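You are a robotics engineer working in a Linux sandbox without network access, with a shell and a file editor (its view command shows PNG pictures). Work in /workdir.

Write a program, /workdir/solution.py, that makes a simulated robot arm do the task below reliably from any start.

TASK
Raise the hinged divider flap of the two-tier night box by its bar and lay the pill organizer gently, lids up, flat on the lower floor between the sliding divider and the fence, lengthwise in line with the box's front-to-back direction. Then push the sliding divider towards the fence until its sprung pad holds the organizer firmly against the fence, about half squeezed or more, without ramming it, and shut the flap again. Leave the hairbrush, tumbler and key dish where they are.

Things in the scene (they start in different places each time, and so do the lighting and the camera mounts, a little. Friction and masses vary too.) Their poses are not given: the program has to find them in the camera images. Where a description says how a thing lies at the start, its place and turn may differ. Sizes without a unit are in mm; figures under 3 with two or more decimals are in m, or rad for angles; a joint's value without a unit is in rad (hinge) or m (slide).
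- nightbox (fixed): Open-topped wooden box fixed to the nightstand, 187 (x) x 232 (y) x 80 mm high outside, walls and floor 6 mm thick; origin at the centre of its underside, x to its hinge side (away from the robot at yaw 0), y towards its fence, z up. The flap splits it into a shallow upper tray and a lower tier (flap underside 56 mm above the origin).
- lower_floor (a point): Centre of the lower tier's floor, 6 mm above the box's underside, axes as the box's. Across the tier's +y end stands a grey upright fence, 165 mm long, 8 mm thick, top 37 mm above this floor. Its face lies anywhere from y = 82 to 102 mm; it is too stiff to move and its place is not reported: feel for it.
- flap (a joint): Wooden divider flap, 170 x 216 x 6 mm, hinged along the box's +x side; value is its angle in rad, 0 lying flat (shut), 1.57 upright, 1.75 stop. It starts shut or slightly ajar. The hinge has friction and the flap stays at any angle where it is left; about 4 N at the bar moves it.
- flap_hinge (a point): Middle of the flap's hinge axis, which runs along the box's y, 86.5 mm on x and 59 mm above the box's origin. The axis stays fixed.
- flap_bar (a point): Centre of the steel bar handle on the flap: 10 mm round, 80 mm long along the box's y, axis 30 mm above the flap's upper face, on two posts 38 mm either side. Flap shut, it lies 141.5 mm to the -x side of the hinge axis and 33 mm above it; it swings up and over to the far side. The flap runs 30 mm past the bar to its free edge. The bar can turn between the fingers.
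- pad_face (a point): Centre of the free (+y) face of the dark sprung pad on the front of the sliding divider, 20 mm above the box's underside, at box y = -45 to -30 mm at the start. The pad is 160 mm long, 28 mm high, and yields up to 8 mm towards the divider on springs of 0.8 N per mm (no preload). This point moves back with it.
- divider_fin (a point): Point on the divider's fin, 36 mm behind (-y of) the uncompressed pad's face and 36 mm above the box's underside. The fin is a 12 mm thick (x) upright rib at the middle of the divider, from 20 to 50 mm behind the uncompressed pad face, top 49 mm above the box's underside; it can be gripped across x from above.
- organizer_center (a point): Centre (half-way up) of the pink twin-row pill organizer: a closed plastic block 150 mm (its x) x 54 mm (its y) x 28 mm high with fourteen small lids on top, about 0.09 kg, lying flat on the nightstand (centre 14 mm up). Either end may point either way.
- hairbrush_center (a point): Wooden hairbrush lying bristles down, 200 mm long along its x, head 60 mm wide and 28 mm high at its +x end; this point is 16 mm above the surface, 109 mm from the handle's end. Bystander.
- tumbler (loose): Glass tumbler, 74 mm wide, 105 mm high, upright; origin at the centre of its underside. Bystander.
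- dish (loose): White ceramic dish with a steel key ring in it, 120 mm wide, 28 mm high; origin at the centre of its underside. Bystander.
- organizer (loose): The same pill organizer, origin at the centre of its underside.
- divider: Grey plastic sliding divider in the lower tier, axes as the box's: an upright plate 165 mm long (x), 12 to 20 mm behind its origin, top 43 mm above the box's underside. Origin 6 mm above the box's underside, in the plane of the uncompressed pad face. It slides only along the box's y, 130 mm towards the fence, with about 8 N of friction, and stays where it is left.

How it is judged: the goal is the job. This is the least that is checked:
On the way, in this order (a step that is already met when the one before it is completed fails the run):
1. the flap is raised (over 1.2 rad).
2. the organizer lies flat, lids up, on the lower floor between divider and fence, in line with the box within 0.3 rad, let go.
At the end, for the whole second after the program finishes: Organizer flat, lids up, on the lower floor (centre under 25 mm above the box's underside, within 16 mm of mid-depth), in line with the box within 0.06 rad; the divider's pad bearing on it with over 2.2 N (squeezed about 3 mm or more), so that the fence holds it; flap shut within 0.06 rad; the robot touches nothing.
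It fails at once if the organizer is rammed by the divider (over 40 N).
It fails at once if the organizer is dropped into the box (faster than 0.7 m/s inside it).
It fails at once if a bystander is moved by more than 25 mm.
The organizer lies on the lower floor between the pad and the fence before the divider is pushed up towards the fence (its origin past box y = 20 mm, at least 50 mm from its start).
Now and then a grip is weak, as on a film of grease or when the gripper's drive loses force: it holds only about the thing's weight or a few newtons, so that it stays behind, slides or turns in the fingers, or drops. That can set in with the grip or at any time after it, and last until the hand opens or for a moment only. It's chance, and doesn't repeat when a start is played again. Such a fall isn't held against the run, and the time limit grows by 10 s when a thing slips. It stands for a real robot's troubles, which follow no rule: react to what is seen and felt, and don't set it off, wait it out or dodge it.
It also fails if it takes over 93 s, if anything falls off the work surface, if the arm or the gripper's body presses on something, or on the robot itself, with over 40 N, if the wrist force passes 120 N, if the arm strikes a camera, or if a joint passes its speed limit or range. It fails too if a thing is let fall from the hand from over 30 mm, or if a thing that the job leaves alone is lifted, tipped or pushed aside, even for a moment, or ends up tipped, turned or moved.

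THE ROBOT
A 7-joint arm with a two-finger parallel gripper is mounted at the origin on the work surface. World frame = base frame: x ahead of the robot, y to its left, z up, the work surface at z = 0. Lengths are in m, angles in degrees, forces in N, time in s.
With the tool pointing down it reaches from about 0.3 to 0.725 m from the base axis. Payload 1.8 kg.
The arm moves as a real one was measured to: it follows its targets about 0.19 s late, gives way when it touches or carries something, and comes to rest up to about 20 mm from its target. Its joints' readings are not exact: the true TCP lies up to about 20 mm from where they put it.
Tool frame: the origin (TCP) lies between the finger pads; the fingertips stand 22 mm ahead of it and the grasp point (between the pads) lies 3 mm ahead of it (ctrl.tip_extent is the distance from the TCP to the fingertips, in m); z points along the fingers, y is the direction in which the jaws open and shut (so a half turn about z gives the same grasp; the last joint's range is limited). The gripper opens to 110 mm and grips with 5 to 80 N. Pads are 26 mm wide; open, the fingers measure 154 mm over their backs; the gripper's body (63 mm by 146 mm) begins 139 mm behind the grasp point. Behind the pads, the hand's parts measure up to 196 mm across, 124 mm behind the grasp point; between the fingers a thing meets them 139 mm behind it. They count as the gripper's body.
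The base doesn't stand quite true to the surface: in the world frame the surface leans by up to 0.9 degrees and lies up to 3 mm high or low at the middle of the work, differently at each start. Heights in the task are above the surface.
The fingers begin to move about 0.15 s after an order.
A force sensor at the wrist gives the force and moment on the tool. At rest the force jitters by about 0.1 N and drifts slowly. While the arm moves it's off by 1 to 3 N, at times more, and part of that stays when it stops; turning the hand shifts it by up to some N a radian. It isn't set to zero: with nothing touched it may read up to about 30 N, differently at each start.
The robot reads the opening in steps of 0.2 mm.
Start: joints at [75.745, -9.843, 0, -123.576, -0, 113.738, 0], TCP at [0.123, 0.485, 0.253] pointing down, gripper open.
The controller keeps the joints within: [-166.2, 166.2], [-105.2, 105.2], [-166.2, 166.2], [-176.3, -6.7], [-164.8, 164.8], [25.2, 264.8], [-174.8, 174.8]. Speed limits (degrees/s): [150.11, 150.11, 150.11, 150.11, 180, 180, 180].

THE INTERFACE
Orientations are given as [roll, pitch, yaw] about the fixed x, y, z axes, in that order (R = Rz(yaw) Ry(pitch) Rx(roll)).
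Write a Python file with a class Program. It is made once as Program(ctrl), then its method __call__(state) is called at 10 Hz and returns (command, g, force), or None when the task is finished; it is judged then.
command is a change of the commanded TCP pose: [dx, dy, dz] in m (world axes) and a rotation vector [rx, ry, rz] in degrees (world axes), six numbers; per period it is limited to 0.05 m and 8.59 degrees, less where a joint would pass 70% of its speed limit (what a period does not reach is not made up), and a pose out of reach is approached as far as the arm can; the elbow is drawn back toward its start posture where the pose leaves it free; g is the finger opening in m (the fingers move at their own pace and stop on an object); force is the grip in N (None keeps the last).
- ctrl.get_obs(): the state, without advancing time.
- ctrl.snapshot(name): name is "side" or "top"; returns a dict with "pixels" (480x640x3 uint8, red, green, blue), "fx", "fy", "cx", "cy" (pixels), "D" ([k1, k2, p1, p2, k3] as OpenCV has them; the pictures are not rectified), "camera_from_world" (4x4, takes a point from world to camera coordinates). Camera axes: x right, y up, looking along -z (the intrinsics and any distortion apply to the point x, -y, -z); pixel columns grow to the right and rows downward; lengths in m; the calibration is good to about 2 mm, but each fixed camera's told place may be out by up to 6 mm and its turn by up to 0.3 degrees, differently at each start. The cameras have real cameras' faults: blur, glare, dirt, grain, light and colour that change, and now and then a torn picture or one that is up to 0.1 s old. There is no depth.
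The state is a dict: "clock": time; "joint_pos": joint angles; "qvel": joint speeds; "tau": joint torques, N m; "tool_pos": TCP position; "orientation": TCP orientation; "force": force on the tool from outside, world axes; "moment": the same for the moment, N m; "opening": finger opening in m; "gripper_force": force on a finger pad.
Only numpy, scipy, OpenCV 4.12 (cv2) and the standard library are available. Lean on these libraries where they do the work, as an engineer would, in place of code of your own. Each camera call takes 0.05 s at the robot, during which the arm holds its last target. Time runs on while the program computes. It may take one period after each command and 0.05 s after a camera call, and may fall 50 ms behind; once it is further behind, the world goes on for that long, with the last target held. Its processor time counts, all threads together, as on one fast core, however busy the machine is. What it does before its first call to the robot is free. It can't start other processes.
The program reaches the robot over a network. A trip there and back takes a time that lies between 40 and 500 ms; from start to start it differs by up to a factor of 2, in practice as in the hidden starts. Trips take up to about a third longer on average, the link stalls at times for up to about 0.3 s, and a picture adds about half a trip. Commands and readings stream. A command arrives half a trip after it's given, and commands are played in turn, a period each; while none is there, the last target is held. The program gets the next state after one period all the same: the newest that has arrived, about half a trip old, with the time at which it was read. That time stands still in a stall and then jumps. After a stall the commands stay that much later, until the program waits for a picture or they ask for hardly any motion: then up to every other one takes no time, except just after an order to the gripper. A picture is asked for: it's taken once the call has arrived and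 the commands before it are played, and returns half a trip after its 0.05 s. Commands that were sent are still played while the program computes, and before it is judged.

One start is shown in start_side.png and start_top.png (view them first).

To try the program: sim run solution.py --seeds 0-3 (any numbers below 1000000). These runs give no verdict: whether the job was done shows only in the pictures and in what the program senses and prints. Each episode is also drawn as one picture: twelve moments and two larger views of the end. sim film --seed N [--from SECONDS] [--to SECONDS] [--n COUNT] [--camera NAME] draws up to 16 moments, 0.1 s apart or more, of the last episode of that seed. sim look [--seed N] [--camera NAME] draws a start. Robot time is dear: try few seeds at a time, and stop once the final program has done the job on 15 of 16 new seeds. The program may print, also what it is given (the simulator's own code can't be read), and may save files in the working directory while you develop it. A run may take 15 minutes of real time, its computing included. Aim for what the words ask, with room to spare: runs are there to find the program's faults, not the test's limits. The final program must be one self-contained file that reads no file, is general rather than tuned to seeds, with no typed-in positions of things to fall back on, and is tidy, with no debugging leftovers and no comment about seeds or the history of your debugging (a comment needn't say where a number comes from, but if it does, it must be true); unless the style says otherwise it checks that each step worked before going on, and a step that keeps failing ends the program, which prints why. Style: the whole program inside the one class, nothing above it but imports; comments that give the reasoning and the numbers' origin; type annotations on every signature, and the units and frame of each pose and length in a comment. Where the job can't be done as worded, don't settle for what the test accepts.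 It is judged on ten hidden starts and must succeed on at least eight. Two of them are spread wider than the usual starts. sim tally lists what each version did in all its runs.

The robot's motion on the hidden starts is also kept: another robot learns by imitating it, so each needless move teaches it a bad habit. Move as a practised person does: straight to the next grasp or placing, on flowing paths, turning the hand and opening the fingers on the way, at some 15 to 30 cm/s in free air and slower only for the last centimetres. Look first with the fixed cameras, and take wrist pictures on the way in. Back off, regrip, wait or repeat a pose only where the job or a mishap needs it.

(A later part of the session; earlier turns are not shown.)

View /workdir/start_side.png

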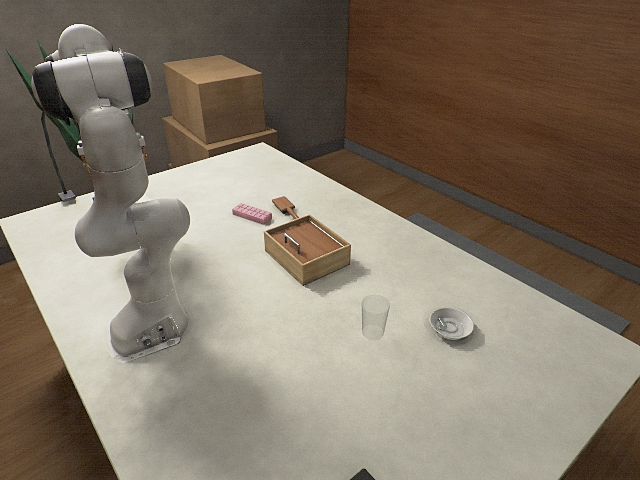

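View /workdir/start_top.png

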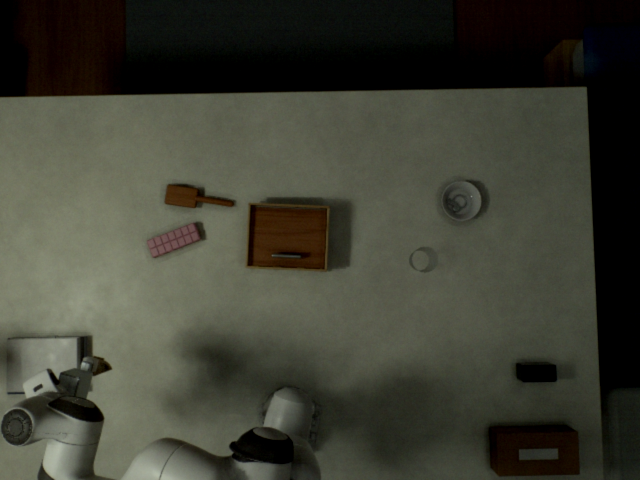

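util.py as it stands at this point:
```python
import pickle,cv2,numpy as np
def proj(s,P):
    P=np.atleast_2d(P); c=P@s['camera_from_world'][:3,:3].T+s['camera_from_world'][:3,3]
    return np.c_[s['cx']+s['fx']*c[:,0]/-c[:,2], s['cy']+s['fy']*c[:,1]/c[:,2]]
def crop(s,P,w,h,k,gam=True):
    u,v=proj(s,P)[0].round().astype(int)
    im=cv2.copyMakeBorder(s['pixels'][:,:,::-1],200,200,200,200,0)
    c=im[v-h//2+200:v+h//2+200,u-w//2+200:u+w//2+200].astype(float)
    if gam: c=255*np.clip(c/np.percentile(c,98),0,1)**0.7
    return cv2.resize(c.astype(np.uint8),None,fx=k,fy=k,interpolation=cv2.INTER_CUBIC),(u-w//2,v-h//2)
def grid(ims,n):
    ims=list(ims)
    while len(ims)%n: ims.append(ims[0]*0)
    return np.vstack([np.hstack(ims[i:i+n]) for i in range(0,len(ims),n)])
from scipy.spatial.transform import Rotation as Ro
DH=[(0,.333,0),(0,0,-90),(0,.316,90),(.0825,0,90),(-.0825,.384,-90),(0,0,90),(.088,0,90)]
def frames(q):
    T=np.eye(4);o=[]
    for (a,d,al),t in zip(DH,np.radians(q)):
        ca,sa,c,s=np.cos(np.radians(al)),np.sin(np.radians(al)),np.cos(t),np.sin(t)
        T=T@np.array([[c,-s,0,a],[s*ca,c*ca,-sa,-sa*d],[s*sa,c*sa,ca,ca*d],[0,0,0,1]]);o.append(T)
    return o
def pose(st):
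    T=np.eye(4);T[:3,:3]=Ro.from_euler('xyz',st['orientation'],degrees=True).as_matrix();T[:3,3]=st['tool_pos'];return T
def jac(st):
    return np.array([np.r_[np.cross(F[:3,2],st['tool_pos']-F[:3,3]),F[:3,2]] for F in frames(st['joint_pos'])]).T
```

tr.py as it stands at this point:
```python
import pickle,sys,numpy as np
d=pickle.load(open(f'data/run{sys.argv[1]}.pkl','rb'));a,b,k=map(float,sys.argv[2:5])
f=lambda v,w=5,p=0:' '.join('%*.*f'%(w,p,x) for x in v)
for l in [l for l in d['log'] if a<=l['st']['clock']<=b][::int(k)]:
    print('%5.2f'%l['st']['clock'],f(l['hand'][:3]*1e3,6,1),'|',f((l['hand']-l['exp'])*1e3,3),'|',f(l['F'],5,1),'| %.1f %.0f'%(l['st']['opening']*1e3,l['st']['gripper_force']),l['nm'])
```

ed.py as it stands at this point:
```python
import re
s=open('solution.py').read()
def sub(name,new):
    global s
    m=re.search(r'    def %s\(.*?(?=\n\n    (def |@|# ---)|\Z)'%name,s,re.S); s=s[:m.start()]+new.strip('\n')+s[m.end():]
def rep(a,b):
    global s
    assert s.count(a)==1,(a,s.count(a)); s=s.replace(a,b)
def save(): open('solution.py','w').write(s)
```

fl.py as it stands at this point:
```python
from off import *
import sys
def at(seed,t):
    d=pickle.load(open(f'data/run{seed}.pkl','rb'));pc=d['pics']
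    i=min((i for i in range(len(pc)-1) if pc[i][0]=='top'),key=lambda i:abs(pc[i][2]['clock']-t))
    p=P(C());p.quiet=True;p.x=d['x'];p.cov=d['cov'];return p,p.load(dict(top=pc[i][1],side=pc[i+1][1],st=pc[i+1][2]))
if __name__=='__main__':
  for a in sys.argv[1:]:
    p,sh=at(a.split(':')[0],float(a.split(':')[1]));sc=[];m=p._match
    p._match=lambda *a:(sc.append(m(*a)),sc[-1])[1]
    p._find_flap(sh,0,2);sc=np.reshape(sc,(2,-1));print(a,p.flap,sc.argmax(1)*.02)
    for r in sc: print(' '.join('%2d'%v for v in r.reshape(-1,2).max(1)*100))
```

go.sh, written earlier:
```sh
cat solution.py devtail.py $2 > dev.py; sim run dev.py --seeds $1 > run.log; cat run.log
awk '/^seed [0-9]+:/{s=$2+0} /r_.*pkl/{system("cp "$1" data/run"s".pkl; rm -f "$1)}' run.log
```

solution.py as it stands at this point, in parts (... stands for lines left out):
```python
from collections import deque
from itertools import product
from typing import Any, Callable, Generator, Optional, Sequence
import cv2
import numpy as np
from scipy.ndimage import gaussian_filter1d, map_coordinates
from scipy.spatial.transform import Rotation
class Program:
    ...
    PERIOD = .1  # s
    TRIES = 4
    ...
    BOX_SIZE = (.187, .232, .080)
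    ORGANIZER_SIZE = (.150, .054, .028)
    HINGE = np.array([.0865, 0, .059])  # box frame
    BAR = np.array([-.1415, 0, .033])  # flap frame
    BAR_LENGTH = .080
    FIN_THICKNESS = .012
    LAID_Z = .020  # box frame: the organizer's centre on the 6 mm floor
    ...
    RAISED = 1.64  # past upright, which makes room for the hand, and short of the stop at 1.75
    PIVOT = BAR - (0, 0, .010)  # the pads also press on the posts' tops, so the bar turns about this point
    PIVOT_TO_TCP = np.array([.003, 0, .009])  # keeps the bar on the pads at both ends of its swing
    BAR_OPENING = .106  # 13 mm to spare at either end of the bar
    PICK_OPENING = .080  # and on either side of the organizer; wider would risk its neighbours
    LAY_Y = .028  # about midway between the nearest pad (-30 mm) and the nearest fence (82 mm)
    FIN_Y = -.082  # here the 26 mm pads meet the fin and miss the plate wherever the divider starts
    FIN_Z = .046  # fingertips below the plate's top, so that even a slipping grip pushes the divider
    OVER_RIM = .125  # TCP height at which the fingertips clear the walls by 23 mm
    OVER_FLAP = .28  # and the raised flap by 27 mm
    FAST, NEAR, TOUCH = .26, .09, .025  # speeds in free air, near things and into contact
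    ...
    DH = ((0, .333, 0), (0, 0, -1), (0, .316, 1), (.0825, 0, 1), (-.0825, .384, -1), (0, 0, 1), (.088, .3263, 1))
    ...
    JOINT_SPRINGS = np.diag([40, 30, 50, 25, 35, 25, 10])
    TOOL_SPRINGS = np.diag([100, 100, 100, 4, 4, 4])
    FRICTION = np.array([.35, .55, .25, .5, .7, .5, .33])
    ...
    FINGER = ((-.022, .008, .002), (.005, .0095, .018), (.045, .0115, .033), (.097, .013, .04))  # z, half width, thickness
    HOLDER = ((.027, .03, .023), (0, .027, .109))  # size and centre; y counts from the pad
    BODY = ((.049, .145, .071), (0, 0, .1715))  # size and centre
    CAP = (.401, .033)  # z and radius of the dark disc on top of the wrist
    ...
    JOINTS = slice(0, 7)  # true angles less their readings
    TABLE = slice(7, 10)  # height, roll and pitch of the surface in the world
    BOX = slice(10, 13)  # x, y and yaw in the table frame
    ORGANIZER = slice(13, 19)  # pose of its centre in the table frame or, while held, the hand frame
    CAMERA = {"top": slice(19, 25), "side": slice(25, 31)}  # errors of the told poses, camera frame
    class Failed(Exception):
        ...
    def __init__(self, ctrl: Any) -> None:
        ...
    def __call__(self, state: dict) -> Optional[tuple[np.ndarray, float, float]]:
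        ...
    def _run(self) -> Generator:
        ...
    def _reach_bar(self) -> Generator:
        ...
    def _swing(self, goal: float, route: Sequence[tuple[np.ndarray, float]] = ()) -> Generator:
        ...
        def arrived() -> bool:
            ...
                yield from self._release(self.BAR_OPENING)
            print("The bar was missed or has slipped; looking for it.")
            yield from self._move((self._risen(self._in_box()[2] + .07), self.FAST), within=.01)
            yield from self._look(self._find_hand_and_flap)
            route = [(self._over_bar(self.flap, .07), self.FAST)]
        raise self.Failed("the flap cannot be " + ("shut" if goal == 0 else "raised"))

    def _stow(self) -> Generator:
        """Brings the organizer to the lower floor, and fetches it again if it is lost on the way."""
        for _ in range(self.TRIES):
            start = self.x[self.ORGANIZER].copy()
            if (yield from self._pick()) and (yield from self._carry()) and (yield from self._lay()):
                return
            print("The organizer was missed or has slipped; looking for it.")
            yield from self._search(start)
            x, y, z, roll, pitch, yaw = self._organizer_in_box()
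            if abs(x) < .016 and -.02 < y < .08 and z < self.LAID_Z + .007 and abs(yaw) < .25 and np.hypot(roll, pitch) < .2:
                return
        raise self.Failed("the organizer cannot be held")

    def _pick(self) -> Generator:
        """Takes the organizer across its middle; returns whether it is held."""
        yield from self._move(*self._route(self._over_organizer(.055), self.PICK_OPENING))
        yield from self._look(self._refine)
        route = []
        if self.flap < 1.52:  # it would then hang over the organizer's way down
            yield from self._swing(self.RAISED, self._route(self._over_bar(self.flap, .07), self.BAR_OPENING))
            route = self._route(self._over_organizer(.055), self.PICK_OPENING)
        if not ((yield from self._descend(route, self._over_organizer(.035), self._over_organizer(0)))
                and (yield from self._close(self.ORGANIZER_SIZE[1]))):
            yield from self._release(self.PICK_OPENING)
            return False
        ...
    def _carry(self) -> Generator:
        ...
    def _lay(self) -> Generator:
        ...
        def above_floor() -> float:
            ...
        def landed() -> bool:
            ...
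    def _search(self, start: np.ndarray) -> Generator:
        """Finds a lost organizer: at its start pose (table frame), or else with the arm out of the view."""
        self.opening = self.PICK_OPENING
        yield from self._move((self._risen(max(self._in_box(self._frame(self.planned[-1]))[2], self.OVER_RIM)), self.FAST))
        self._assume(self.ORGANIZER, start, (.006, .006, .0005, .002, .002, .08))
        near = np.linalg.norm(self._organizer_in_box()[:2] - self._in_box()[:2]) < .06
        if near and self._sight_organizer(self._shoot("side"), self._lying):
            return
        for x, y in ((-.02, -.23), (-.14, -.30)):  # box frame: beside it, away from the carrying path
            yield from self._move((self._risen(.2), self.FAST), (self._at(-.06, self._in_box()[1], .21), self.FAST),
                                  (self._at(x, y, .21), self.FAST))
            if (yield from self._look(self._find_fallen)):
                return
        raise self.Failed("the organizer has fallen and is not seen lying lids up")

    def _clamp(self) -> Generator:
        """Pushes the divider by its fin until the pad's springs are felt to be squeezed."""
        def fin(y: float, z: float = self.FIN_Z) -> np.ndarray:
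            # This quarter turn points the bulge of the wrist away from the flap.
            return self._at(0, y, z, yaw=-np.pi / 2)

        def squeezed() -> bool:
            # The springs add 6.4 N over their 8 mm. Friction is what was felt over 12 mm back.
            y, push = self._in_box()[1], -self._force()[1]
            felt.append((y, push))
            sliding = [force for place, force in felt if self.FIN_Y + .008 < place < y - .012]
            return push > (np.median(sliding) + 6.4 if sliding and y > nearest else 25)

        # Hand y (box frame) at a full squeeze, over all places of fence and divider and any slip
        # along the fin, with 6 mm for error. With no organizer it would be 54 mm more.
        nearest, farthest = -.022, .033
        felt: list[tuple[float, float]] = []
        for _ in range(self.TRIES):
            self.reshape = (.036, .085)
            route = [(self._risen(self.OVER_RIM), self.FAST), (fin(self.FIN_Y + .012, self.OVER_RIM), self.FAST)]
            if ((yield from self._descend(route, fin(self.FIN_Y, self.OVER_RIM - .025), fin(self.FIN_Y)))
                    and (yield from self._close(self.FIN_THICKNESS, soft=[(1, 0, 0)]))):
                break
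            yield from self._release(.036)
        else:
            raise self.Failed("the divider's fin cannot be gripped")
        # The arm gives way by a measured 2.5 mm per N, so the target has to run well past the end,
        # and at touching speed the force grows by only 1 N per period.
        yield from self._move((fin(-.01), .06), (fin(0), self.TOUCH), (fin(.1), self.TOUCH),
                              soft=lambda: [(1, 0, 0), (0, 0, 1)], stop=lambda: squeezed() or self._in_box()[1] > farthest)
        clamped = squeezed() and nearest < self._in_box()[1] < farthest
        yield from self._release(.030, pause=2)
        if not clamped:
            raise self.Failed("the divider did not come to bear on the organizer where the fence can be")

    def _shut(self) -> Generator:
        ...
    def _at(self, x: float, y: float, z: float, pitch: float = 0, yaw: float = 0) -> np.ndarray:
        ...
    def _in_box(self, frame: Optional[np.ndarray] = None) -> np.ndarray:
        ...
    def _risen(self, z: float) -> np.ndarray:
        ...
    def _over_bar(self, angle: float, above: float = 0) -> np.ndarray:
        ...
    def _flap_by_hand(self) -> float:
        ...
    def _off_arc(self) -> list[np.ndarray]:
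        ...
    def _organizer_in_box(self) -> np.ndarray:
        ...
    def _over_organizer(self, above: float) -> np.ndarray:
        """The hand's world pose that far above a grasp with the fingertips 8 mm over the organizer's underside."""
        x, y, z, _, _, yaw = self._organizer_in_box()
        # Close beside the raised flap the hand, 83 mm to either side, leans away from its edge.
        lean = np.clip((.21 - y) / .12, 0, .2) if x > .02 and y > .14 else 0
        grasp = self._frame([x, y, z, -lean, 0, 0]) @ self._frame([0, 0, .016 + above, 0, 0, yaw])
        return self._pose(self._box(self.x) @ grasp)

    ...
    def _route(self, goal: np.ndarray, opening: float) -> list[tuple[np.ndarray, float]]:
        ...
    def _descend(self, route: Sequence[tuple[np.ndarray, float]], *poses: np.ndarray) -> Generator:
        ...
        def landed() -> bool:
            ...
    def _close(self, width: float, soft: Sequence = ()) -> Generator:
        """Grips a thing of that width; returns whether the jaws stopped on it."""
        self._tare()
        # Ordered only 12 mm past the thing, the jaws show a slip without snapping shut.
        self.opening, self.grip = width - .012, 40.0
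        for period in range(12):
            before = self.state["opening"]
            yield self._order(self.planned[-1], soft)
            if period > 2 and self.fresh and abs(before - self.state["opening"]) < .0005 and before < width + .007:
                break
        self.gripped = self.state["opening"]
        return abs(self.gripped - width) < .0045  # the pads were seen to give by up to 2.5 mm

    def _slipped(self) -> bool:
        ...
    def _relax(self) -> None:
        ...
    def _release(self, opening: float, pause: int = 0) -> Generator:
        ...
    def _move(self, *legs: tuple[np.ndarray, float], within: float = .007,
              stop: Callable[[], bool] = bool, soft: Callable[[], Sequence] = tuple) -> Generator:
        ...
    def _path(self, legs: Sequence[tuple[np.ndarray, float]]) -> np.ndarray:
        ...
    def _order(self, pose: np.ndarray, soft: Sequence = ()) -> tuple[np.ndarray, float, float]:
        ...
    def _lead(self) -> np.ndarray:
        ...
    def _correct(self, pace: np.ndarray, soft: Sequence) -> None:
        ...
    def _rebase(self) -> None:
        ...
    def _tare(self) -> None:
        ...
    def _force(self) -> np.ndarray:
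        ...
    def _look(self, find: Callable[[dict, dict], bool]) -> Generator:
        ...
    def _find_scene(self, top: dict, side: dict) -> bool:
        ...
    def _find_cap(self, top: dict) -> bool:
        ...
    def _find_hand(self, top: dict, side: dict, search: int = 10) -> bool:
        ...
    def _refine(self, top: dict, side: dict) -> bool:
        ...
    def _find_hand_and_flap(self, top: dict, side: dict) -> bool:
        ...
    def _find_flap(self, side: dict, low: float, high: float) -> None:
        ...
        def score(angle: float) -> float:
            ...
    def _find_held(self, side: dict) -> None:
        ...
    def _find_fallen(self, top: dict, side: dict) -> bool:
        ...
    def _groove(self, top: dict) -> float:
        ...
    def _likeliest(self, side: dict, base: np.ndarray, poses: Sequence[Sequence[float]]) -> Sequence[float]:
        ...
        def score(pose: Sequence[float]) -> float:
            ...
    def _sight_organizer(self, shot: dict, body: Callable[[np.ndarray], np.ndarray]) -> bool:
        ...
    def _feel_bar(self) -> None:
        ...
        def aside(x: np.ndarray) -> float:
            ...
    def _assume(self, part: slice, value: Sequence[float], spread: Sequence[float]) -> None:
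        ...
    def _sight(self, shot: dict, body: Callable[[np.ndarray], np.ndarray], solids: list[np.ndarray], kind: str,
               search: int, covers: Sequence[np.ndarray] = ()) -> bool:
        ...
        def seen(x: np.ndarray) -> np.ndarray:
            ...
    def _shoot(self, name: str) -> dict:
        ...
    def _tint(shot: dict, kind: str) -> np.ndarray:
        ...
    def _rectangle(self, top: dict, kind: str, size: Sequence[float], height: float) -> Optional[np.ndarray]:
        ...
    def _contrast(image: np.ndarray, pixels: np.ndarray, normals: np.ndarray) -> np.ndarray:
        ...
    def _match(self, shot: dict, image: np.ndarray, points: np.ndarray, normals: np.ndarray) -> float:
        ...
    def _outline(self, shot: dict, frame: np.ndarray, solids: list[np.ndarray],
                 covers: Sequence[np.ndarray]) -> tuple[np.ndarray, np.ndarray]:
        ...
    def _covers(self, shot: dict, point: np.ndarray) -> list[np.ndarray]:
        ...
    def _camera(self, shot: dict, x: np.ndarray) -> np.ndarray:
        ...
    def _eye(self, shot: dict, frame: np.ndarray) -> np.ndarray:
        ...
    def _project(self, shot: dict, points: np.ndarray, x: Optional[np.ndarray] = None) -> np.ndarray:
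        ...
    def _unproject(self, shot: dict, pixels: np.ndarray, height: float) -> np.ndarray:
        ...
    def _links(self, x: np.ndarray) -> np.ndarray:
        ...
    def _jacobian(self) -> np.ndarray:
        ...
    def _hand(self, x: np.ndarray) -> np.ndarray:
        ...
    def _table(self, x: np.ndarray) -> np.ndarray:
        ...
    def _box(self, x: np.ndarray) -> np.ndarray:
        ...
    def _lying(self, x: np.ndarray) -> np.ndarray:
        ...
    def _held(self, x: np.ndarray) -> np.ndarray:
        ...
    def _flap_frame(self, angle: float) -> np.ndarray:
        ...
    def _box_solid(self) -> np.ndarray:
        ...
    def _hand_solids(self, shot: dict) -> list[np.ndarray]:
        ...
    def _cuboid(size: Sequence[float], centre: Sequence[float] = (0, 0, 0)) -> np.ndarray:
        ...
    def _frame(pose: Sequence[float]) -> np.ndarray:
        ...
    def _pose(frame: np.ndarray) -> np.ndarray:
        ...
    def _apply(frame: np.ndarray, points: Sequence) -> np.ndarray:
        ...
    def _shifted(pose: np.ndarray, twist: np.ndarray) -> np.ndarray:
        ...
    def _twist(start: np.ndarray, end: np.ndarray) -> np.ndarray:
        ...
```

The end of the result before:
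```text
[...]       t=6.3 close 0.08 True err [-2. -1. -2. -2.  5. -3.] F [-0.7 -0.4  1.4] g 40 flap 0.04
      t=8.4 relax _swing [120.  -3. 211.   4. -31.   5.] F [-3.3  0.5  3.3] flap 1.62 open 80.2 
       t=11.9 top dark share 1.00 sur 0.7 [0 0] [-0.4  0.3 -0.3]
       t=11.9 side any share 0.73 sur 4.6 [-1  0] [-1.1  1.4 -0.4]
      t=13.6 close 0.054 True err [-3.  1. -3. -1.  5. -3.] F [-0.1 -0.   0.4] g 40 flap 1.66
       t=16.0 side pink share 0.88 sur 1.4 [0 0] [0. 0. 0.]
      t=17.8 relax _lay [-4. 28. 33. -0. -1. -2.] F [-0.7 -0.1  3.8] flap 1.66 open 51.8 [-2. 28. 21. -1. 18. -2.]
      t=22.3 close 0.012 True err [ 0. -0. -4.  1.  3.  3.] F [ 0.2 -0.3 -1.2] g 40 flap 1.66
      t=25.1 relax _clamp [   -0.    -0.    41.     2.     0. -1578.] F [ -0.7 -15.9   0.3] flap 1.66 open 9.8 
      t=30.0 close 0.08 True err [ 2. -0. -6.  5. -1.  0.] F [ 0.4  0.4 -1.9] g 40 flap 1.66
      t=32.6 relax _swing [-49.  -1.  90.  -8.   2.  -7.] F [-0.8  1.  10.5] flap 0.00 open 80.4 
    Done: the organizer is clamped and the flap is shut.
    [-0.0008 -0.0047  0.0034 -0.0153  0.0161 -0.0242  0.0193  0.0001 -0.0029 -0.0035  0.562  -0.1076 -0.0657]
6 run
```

```bash
cd /workdir; python3 -c "
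from util import *
ims=[]
for i,ks in ((10,(6,7,8,9,10,11,-2,-1)),(21,(5,6,-2,-1))):
    d=pickle.load(open(f'data/run{i}.pkl','rb'))
    ims+=[crop(d['pics'][k][1],[d['x'][10],d['x'][11]+.05,.08],120,110,4)[0] for k in ks]
cv2.imwrite('pics/z.png',grid(ims,4))"; python3 tr.py 21 12.6 17.5 2;python3 tr.py 21 30.6 32 1; python3 tr.py 24 31.5 32.8 1; python3 tr.py 10 21 34 1 | awk -F'|' '{split($3,a," "); if (a[1]^2+a[2]^2+a[3]^2>60) print}'; sim tally | tail -5
```

View /workdir/pics/z.png

```text
12.62  -87.0  217.8   27.8 |  -0  -0  -2  -3  -0   3 |   0.8  -2.1   1.0 | 54.7 2 _stow/_pick/_close/_close
12.82  -86.6  217.5   27.8 |  -0  -1  -2  -3  -1   2 |  -0.0   0.4   0.5 | 51.8 40 _stow/_carry/_move
13.03  -86.4  217.5   27.9 |   0  -1  -4  -3  -2   2 |  -0.2  -0.0  -1.0 | 53.3 9 _stow/_carry/_move
13.22  -84.4  218.9   36.1 |   2   1 -10   3  -5  -7 |  -0.3  -0.9  -1.0 | 53.3 9 _stow/_carry/_move
13.42  -80.7  221.6   65.7 |   6   3 -15   5  -0 -12 |   0.5   0.7  -2.3 | 53.3 9 _stow/_carry/_move
13.62  -75.9  218.2  113.7 |   5  15  -4   4  -3  -4 |  -0.9   1.6   1.1 | 53.3 9 _stow/_carry/_move
13.82  -62.7  184.3  139.7 |   2  19  11  14 -16  -4 |   0.5   0.8   0.7 | 53.3 9 _stow/_carry/_move
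14.03  -46.9  127.9  133.4 |  -1   7   4  14   1  -9 |   1.5   0.6  -1.9 | 53.3 9 _stow/_carry/_move
14.22  -32.0   80.9  129.6 |  -5   2   2   7   1  -3 |   0.2  -0.1  -0.2 | 53.3 9 _stow/_carry/_move
14.43  -20.9   47.8  125.9 |  -6  -4  -0   6  -0  -2 |  -0.2  -1.1  -1.1 | 53.3 9 _stow/_carry/_move
14.62  -13.7   35.4  122.3 |  -5  -2  -3   2   3   0 |   0.2  -0.1  -1.2 | 53.3 9 _stow/_carry/_move
14.82   -4.3   29.9  122.5 |   0   0   0   0   0   0 |  -0.5   0.3   0.4 | 53.3 9 _stow/_lay/_move
15.13   -2.3   28.5  123.1 |   2  -1   2  -0  -2  -1 |   0.0   0.3   0.6 | 53.3 9 _stow/_lay/_move
15.33   -1.8   25.9  118.0 |   1  -3   8  -3   1  -4 |   0.2   0.4   0.9 | 53.3 9 _stow/_lay/_move
15.53   -1.9   24.8   99.6 |  -0  -3   6  -0   5 -10 |   0.5   0.1   0.2 | 53.3 9 _stow/_lay/_move
15.74   -3.7   25.8   77.5 |  -2  -2   1  -2   8  -8 |   1.9   0.7   1.1 | 53.3 9 _stow/_lay/_move
15.94   -4.4   26.7   60.5 |  -3  -1  -1  -3   7  -5 |   0.0   0.1   0.1 | 53.3 9 _stow/_lay/_move
16.13   -4.0   26.7   49.2 |  -2  -1  -1  -3   5  -4 |   0.9  -0.2   0.6 | 53.3 9 _stow/_lay/_move
16.34   -3.2   26.6   41.2 |  -1  -1  -2  -3   3  -2 |   0.5   0.3  -0.2 | 53.3 9 _stow/_lay/_move
16.54   -2.4   26.9   35.8 |  -1  -1  -1  -2   1  -2 |   0.2  -0.1   0.2 | 53.3 9 _stow/_lay/_move
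16.74   -1.6   27.1   32.4 |   0  -1   0  -1  -1  -1 |  -0.3  -0.3   2.4 | 53.3 9 _stow/_lay/_move
16.93   -0.9   27.2   29.4 |   0   0   0   0   0   0 |  -0.1  -0.6   3.4 | 53.5 9 _stow/_lay/_release
17.14    0.6   28.0   28.8 |   1   1  -1   2  -5   0 |   0.2   0.5   5.4 | 54.2 3 _stow/_lay/_release
17.34    0.3   29.7   29.0 |   1   2  -0   2  -5   4 |   0.4   0.2  -0.7 | 69.6 2 _clamp/_descend/_move
30.63  -26.2   -1.0  149.9 |  14  -1  25   1 -32   5 |  -0.8  -0.5   8.3 | 78.0 40 _shut/_swing/_move
30.74  -35.3   -1.1  135.2 |  10  -1  23   0 -27   6 |   0.8   1.2   6.4 | 78.0 40 _shut/_swing/_move
30.84  -41.4   -1.2  122.4 |   6  -1  19  -0 -24   7 |   0.2   1.0   5.6 | 78.2 40 _shut/_swing/_move
30.93  -44.9   -1.2  113.4 |   4  -1  16  -1 -20   8 |   1.0   1.6   5.6 | 78.2 40 _shut/_swing/_move
31.04  -46.9   -1.2  107.2 |   3  -1  15  -2 -15   9 |   0.7   1.5   6.0 | 78.2 40 _shut/_swing/_move
31.14  -47.7   -1.3  104.6 |   3  -1  15  -2 -11   9 |   1.2   1.5   6.2 | 78.2 40 _shut/_swing/_move
31.24  -48.1   -1.3  102.8 |   2  -1  17  -3  -8   9 |   0.6   1.9   5.8 | 78.2 40 _shut/_swing/_move
31.34  -48.5   -1.3  101.0 |   2  -1  17  -3  -5   8 |  -0.2   1.9   6.5 | 78.2 40 _shut/_swing/_move
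31.44  -49.2   -1.3   98.5 |   2  -1  18  -4  -2   8 |   0.1   1.3   6.3 | 78.2 40 _shut/_swing/_move
31.54  -49.8   -1.3   95.3 |   1  -1  17  -4   0   7 |   0.2   1.1   5.9 | 78.2 40 _shut/_swing/_move
31.64  -50.5   -1.3   91.6 |   0  -1  16  -4   2   6 |   0.2   0.5   6.0 | 78.2 40 _shut/_swing/_move
31.73  -51.1   -1.3   88.2 |  -0  -1  15  -4   4   6 |   0.3   1.0   6.8 | 78.2 40 _shut/_swing/_move
31.83  -51.3   -1.3   86.0 |   0   0   0   0   0  -0 |  -3.0  -0.1  15.1 | 78.2 40 _shut/_swing/_release
31.94  -51.3   -1.2   86.0 |  -0   0  -0   0   0  -0 |  -2.8  -0.3  16.1 | 78.2 40 _shut/_swing/_release
31.51   15.4   -1.0  184.4 |  36  -1  27   2 -34  -5 |   4.1  -0.7  -0.6 | 79.9 40 _shut/_swing/_move
31.61    2.9   -1.0  175.9 |  32  -1  30   3 -36  -7 |   3.7   0.0   0.7 | 79.9 40 _shut/_swing/_move
31.71   -8.9   -0.9  165.7 |  27  -1  33   3 -37  -8 |   2.8  -0.7   1.4 | 80.2 40 _shut/_swing/_move
31.81  -19.7   -0.8  154.1 |  23  -1  34   4 -37 -10 |   2.8  -1.4   1.9 | 80.2 40 _shut/_swing/_move
31.91  -28.9   -0.8  141.3 |  17  -1  33   4 -36 -11 |   2.6  -0.0   1.9 | 80.4 40 _shut/_swing/_move
32.01  -36.1   -0.7  128.7 |  12  -1  28   3 -39 -12 |   4.7  -1.0   2.0 | 80.4 40 _shut/_swing/_move
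32.11  -41.6   -0.6  116.4 |   8  -1  21   3 -42 -12 |   3.5  -0.0   2.6 | 80.4 40 _shut/_swing/_move
32.21  -45.5   -0.5  104.2 |   5  -1  13   2 -39 -12 |   4.3   0.5   3.2 | 80.6 40 _shut/_swing/_move
32.31  -47.8   -0.5   94.7 |   3  -0   7   1 -33 -11 |   2.8   0.7   2.9 | 80.6 40 _shut/_swing/_move
32.41  -48.9   -0.4   88.7 |   2  -0   3   0 -26 -11 |   3.7   1.1   2.8 | 80.6 40 _shut/_swing/_move
32.51  -49.3   -0.4   85.4 |   0   0   0   0  -0   0 |  -1.6   1.2  20.8 | 80.6 40 _shut/_swing/_release
32.61  -49.2   -0.4   85.5 |   0   0   0  -0   0   1 |  -1.5   0.6  12.2 | 80.6 40 _shut/_swing/_release
32.71  -49.2   -0.4   85.5 |   0   0   0  -0   0   1 |  -2.3   0.3  13.7 | 80.6 40 _shut/_swing/_release
31.86  -10.2  137.9   36.1 |  -1  -5   0 -11   1   3 |  -9.7  12.2  12.3 | 58.3 40 _stow/_pick/_close/_close
32.07  -10.2  138.2   36.2 |  -1  -5   1  -9   1   0 |  -3.1  -4.0   5.9 | 58.1 40 _stow/_carry/_move
32.37  -10.1  138.4   37.1 |  -1  -5 -15  -6   2  -2 |   1.6  -4.4 -13.8 | 58.1 40 _stow/_carry/_move
32.47   -9.9  138.5   38.1 |  -0  -5 -29   0   8  -3 |   5.9  -2.6 -31.8 | 58.1 40 _stow/_carry/_move
32.56   -9.7  138.5   38.8 |  -0  -4 -49   5  14  -4 |   8.4  -1.5 -45.2 | 58.1 40 _stow/_carry/_move
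32.67   -9.6  138.5   41.5 |  -0   2 -67   8  26  -8 |   6.5   2.7 -45.4 | 58.6 40 _stow/_carry/_move
32.68   -9.5  138.5   42.4 |  -1  17 -81   8  28 -10 |   5.9   3.4 -43.7 | 58.6 39 _stow/_carry/_move
32.86   -8.9  135.5   67.2 |  -1  34 -64  26  41  -6 |  -2.5   4.7 -12.9 | 53.8 35 _stow/_carry/_move
version 7, dev.py: 4 runs, on seeds 7-10; peak wrist force 0 N, highest fall 0 mm, largest shift of a thing to be left alone 0 mm
version 8, dev.py: 4 runs, on seeds 7-10; peak wrist force 20 N, highest fall 72 mm, largest shift of a thing to be left alone 341 mm
version 9, dev.py: 2 runs, on seeds 9-10; peak wrist force 46 N, highest fall 68 mm, largest shift of a thing to be left alone 0 mm
version 10, dev.py: 6 runs, on seeds 20-25; peak wrist force 23 N, highest fall 0 mm, largest shift of a thing to be left alone 0 mm
The program as it stands hasn't run.
```

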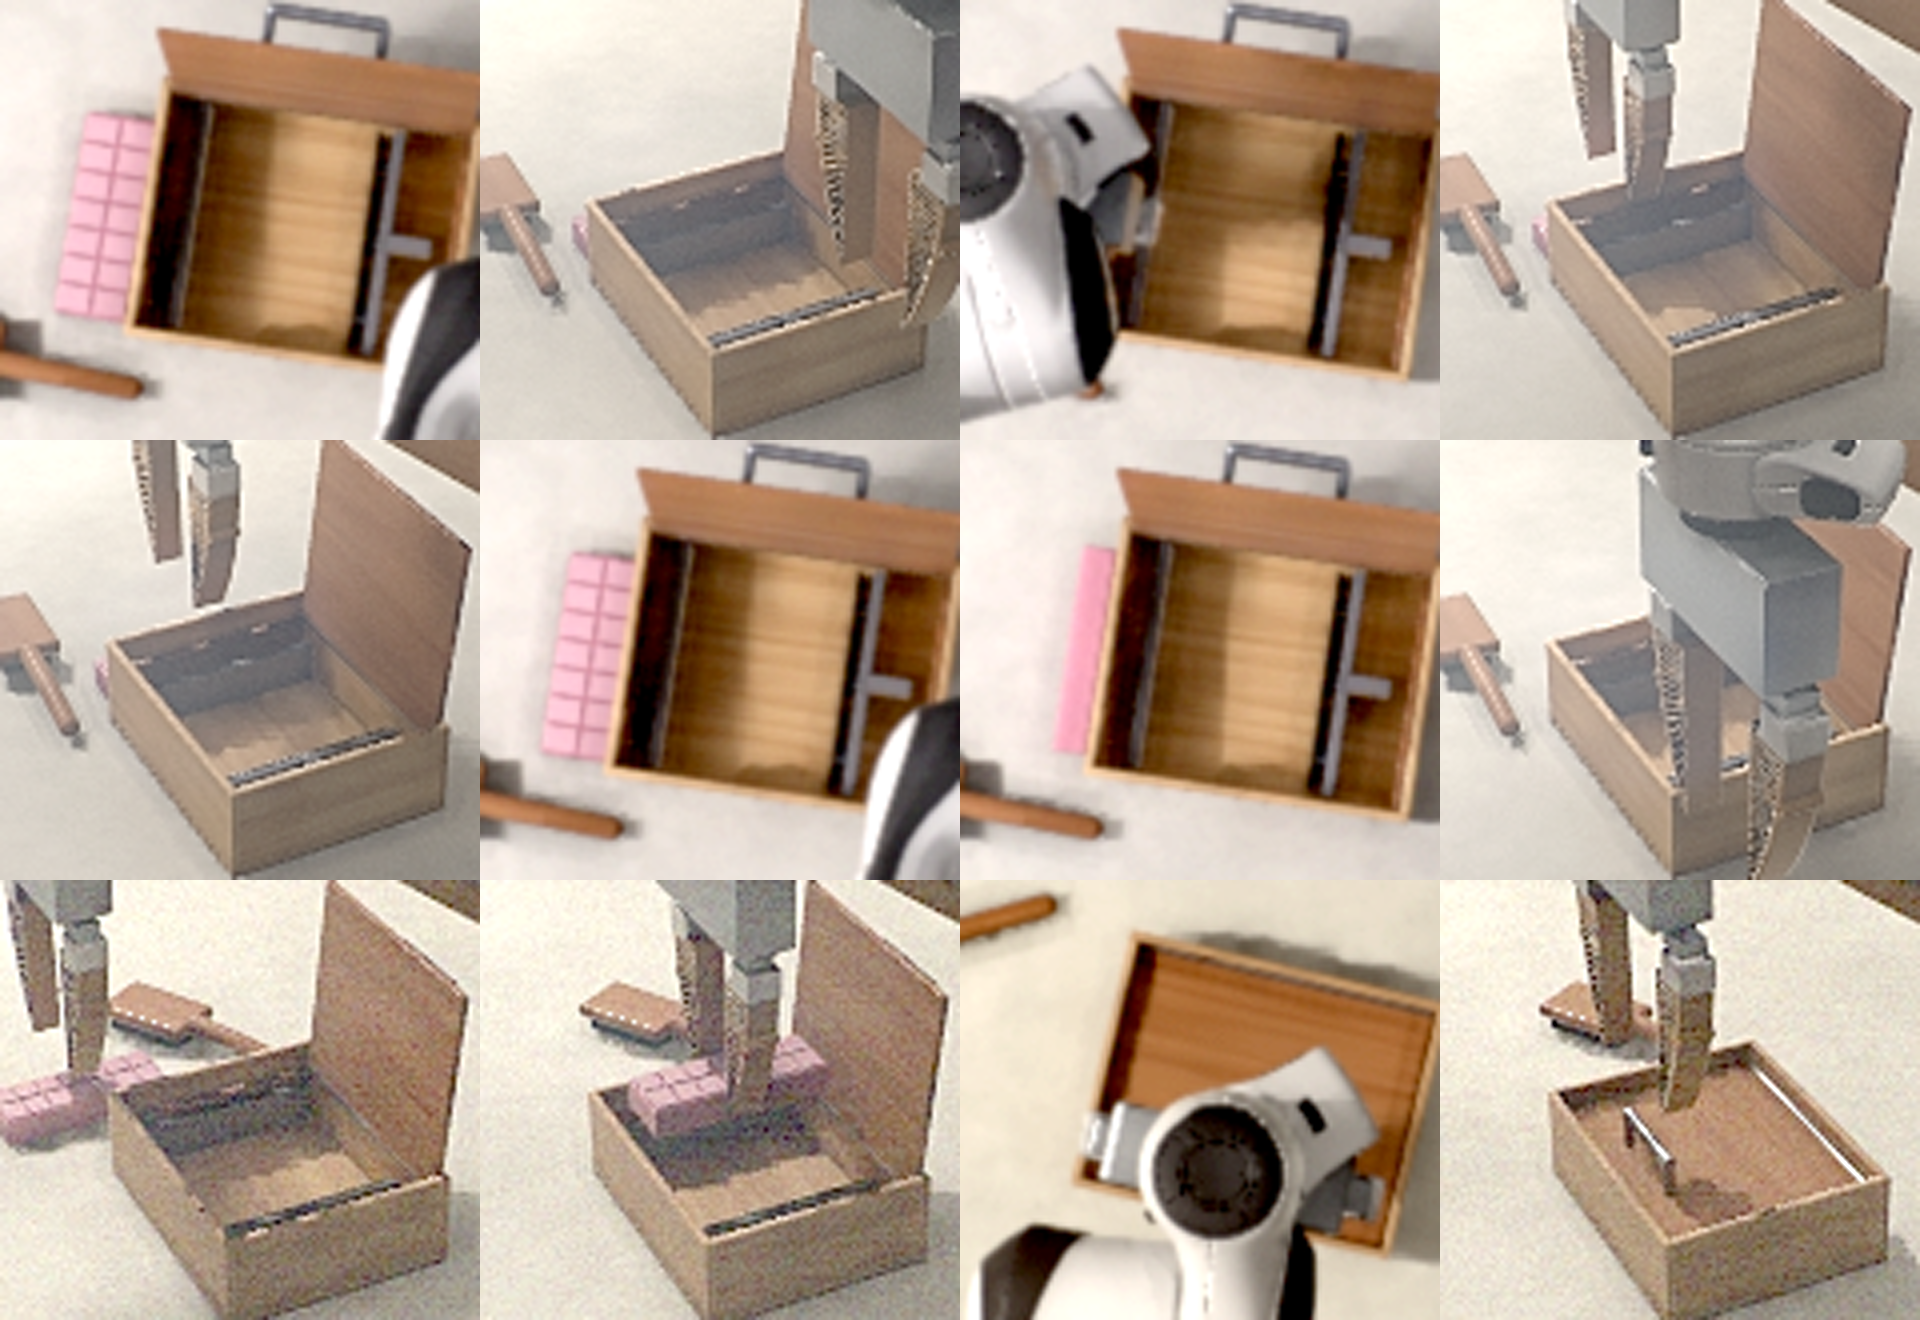

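```bash
cd /workdir; python3 tr.py 21 28.6 30.6 2; python3 - <<'E'
from ed import *
rep("return abs(self.gripped - width) < .0045","return -.0045 < self.gripped - width < .0025")
rep('''        # Close beside the raised flap the hand, 83 mm to either side, leans away from its edge.
        lean = np.clip((.21 - y) / .12, 0, .2) if x > .02 and y > .14 else 0''','''        # Close beside the box the hand, up to 83 mm to either side, leans away from wall and flap.
        lean = np.clip((.205 - y) / .15, 0, .13) if x > -.11 and y > .14 else 0''')
rep('''                return
        raise self.Failed("the organizer cannot be held")
''','''                return  # it has come to lie where it belongs, and the divider will square it
            if z < .024 and abs(x) < .11 and .116 < y < .18:
                yield from self._drag(.195 - y)
                yield from self._search(self.x[self.ORGANIZER].copy())
        raise self.Failed("the organizer cannot be held")
''')
rep('''    def _clamp(self)''','''    def _drag(self, distance: float) -> Generator:
        """Draws an organizer that lies too near the wall for a finger that far along the box's y, by its top."""
        x, y, z, _, _, yaw = self._organizer_in_box()
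        y += .012  # on its outer half, so that the backs of the shut fingers miss the wall
        touch = z + self.ORGANIZER_SIZE[2] / 2 + self.ctrl.tip_extent
        yield from self._move(*self._route(self._at(x, y, self.OVER_RIM, yaw=yaw), 0))
        self._tare()
        yield from self._move((self._at(x, y, touch + .015, yaw=yaw), self.NEAR), (self._at(x, y, touch - .02, yaw=yaw), self.TOUCH),
                              stop=lambda: self._force()[2] > 4)
        pressing = self._in_box(self._frame(self.planned[-1]))[2]
        yield from self._move((self._at(x, y + distance, pressing, yaw=yaw), .05))
        self._relax()

    def _clamp(self)''')
rep('''        self.opening = self.PICK_OPENING
        yield from self._move((self._risen(max(''','''        self.reshape = (self.PICK_OPENING, self._in_box()[2] * (self.opening == 0) + .01)
        yield from self._move((self._risen(max(''')
save()
E
python3 - <<'E'
from ed import *
sub('_stow','''
    def _stow(self) -> Generator:
        """Brings the organizer to the lower floor, and fetches it again if it is lost on the way."""
        for _ in range(self.TRIES):
            start = self.x[self.ORGANIZER].copy()
            if (yield from self._pick()) and (yield from self._carry()) and (yield from self._lay()):
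                return
            print("The organizer was missed or has slipped; looking for it.")
            if (yield from self._stayed_behind(start)):
                continue
            yield from self._search()
            x, y, z, roll, pitch, yaw = self._organizer_in_box()
            flat = z < self.LAID_Z + .007 and np.hypot(roll, pitch) < .2
            if flat and abs(x) < .016 and -.02 < y < .08 and abs(yaw) < .25:
                return  # it has come to lie where it belongs, and the divider will square it
            if flat and abs(x) < .11 and self.BOX_SIZE[1] / 2 < y < .18:
                yield from self._drag(.2 - y)
                yield from self._search()
        raise self.Failed("the organizer cannot be held")
''')
sub('_search','''
    def _stayed_behind(self, start: np.ndarray) -> Generator:
        """Lifts the open hand clear; returns whether the organizer is seen under it, at its start pose (table frame)."""
        self.opening = self.PICK_OPENING
        height = max(self._in_box(self._frame(self.planned[-1]))[2], self.OVER_RIM)
        yield from self._move((self._risen(height), self.FAST), within=.015)
        self._assume(self.ORGANIZER, start, (.006, .006, .0005, .002, .002, .08))
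        under = np.linalg.norm(self._organizer_in_box()[:2] - self._in_box()[:2]) < .06
        return under and self._sight_organizer(self._shoot("side"), self._lying)

    def _search(self) -> Generator:
        """Takes the arm out of the top camera's view and finds a fallen organizer."""
        for x, y in ((-.02, -.23), (-.14, -.30)):  # box frame: beside it, away from the carrying path
            yield from self._move((self._risen(.2), self.FAST), (self._at(-.06, self._in_box()[1], .21), self.FAST),
                                  (self._at(x, y, .21), self.FAST), within=.015)
            if (yield from self._look(self._find_fallen)):
                return
        raise self.Failed("the organizer has fallen and is not seen lying lids up")
''')
save()
E
cat t_f.py > t_f2.py; cat >> t_f2.py <<'E'
def _shut(s):
    yield from s._move(*s._route(s._over_bar(s.flap,.07),s.BAR_OPENING))
    for k in range(2):
        s._shoot('top');s._shoot('side')
        for _ in range(100*(1-k)): yield s._order(s.planned[-1])
    yield from Base._shut(s)
Program._shut=_shut
E
bash go.sh 10 t_f2.py | grep -vE "t=0\.[23]"; cat > cr.py <<'E'
from fl import *
from scipy.ndimage import map_coordinates as mc
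d=pickle.load(open('data/run10.pkl','rb'));ims=[]
for k in (4,-7,-5):
    p,sh=at(10,d['pics'][k][2]['clock'])
    X,Y=np.mgrid[.04:-.09:-.0005,.12:-.12:-.0005];px=p._project(sh[0],p._apply(p._box(p.x),np.c_[X.ravel(),Y.ravel(),0*X.ravel()+.04])).reshape(*X.shape,2)
    im=(np.clip(cv2.remap(sh[0]['image'],np.float32(px),None,cv2.INTER_CUBIC),0,1)**.6*255).astype(np.uint8)[:,:,::-1].copy()
    im[:8,::20]=255; ims.append(cv2.resize(im,None,fx=2,fy=2))
cv2.imwrite('pics/z.png',grid(ims,1))
E
python3 cr.py
```

View /workdir/pics/z.png

```text
28.64  127.1    0.4  201.8 |   0   0  -5   1   1   0 |  -0.3  -0.3  -0.1 | 105.4 0 _shut/_swing/_close/_close
28.84  127.3   -3.2  202.0 |   0  -3  -4   0   0   0 |  -1.3  -1.2  -1.6 | 77.0 40 _shut/_swing/_close/_close
29.04  127.8   -1.5  201.8 |   0  -0   0   0  -0  -0 |  -1.2  -1.1  -2.3 | 77.0 40 _shut/_swing/_move
29.23  127.3   -1.3  202.3 |   5  -0  -2   1  -1   1 |   0.9  -2.2  -7.7 | 77.0 40 _shut/_swing/_move
29.43  115.7   -1.2  205.2 |  15  -1  -4  -3   2   3 |   3.4  -2.8  -8.7 | 77.0 40 _shut/_swing/_move
29.64   92.0   -1.1  207.9 |  19  -1  -1  -6  -6   3 |   5.1  -3.3  -7.3 | 77.0 40 _shut/_swing/_move
29.84   68.4   -1.0  206.5 |  24  -1   4  -3 -26   4 |   5.3  -1.7  -3.3 | 77.0 40 _shut/_swing/_move
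30.03   44.7   -0.9  201.1 |  27  -1  11   1 -41   4 |   5.2  -2.1   1.2 | 77.0 40 _shut/_swing/_move
30.24   18.1   -0.9  189.7 |  24  -1  17   3 -44   5 |   4.2  -0.5   4.2 | 77.3 40 _shut/_swing/_move
30.44   -6.4   -1.0  172.3 |  19  -1  22   3 -39   5 |   2.1   0.3   7.8 | 77.5 40 _shut/_swing/_move
seed 10: ran (63.71 s, 0.73 s of it while the program computed)
  peaks (forces smoothed over 0.04 s; joint_speed as a share of its limit): {'wrist_N': 18.65, 'joint_speed': 0.35}
  printed:
       t=4.2 top dark share 1.00 sur 2.9 [0 3] [-3.5  1.  -0.4]
       t=4.2 side any share 0.72 sur 5.6 [-3  1] [-11.3   0.9  -0.9]
      t=5.9 close 0.08 True err [-2. -0. -2. -3.  5. -1.] F [-0.1 -2.1 -0.1] g 40 flap 0.12
      t=7.9 relax _swing [121.  -4. 210.   7.  -8.  -6.] F [-3.4 -0.1  2.8] flap 1.63 open 80.2 
       t=11.3 top dark share 0.93 sur 4.7 [1 1] [-2.3  1.2 -2.5]
       t=11.3 side any share 0.72 sur 2.7 [-1  0] [-1.3  0.6 -0.2]
      t=13.0 close 0.054 True err [-1.  1. -4. -7.  0. -1.] F [-0.1  0.2  0.2] g 40 flap 1.67
      FAULT t=14.3 [  6. 232. 130.  -5.  10. -44.]
    The organizer was missed or has slipped; looking for it.
       t=17.6 top pink share 1.00 sur 0.2 [1 0] [-0. -0.  0.]
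      t=23.3 relax _stow [ -6. 212.  52.   3.  -7. -32.] F [ 0.4 -2.3  7.3] flap 1.67 open 0.5 
       t=26.8 top pink share 1.00 sur 0.6 [0 0] [ 0.  0. -0.]
       t=26.8 side pink share 0.94 sur 2.0 [1 1] [-0.1  0.2  0.1]
       t=30.0 top dark share 0.90 sur 0.1 [0 0] [-0.1 -0.1  0. ]
       t=30.0 side any share 0.66 sur 0.6 [0 0] [-0.3 -0.3  0. ]
      t=31.8 close 0.054 True err [-2. -0. -3. -2.  4. -0.] F [-0.5  0.2  1.7] g 40 flap 1.67
       t=33.8 side pink share 0.91 sur 1.6 [ 0 -1] [0.  0.1 0.1]
      t=35.6 relax _lay [-1. 28. 31. -1. -1. -3.] F [-0.7  0.1  4.1] flap 1.67 open 51.8 [-2. 28. 21.  1. 12. -2.]
      t=39.5 close 0.012 True err [-1. -1. -4. -5. -3.  2.] F [-1.8 -0.3  2.6] g 40 flap 1.67
      t=42.2 relax _clamp [   -2.    -4.    43.     4.    -7. -1572.] F [ -1.8 -18.3   2.3] flap 1.67 open 10.1 
      t=57.7 close 0.08 True err [-1. -1. -3. -1.  3.  1.] F [-0.9 -2.   0.9] g 40 flap 1.67
      t=60.5 relax _swing [-51.  -1.  86.  -6.   3.  -6.] F [-2.6  0.5 12.5] flap 0.00 open 80.6 
    Done: the organizer is clamped and the flap is shut.
    [-0.0003  0.0059  0.0012 -0.0065  0.0204 -0.024   0.0138 -0.0006  0.004   0.0034  0.5    -0.0403 -0.1759]
    /workdir/data/r_4393154.pkl
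seed 10 drawn, picture: /workdir/pics/film_40_10.png
1 run
```

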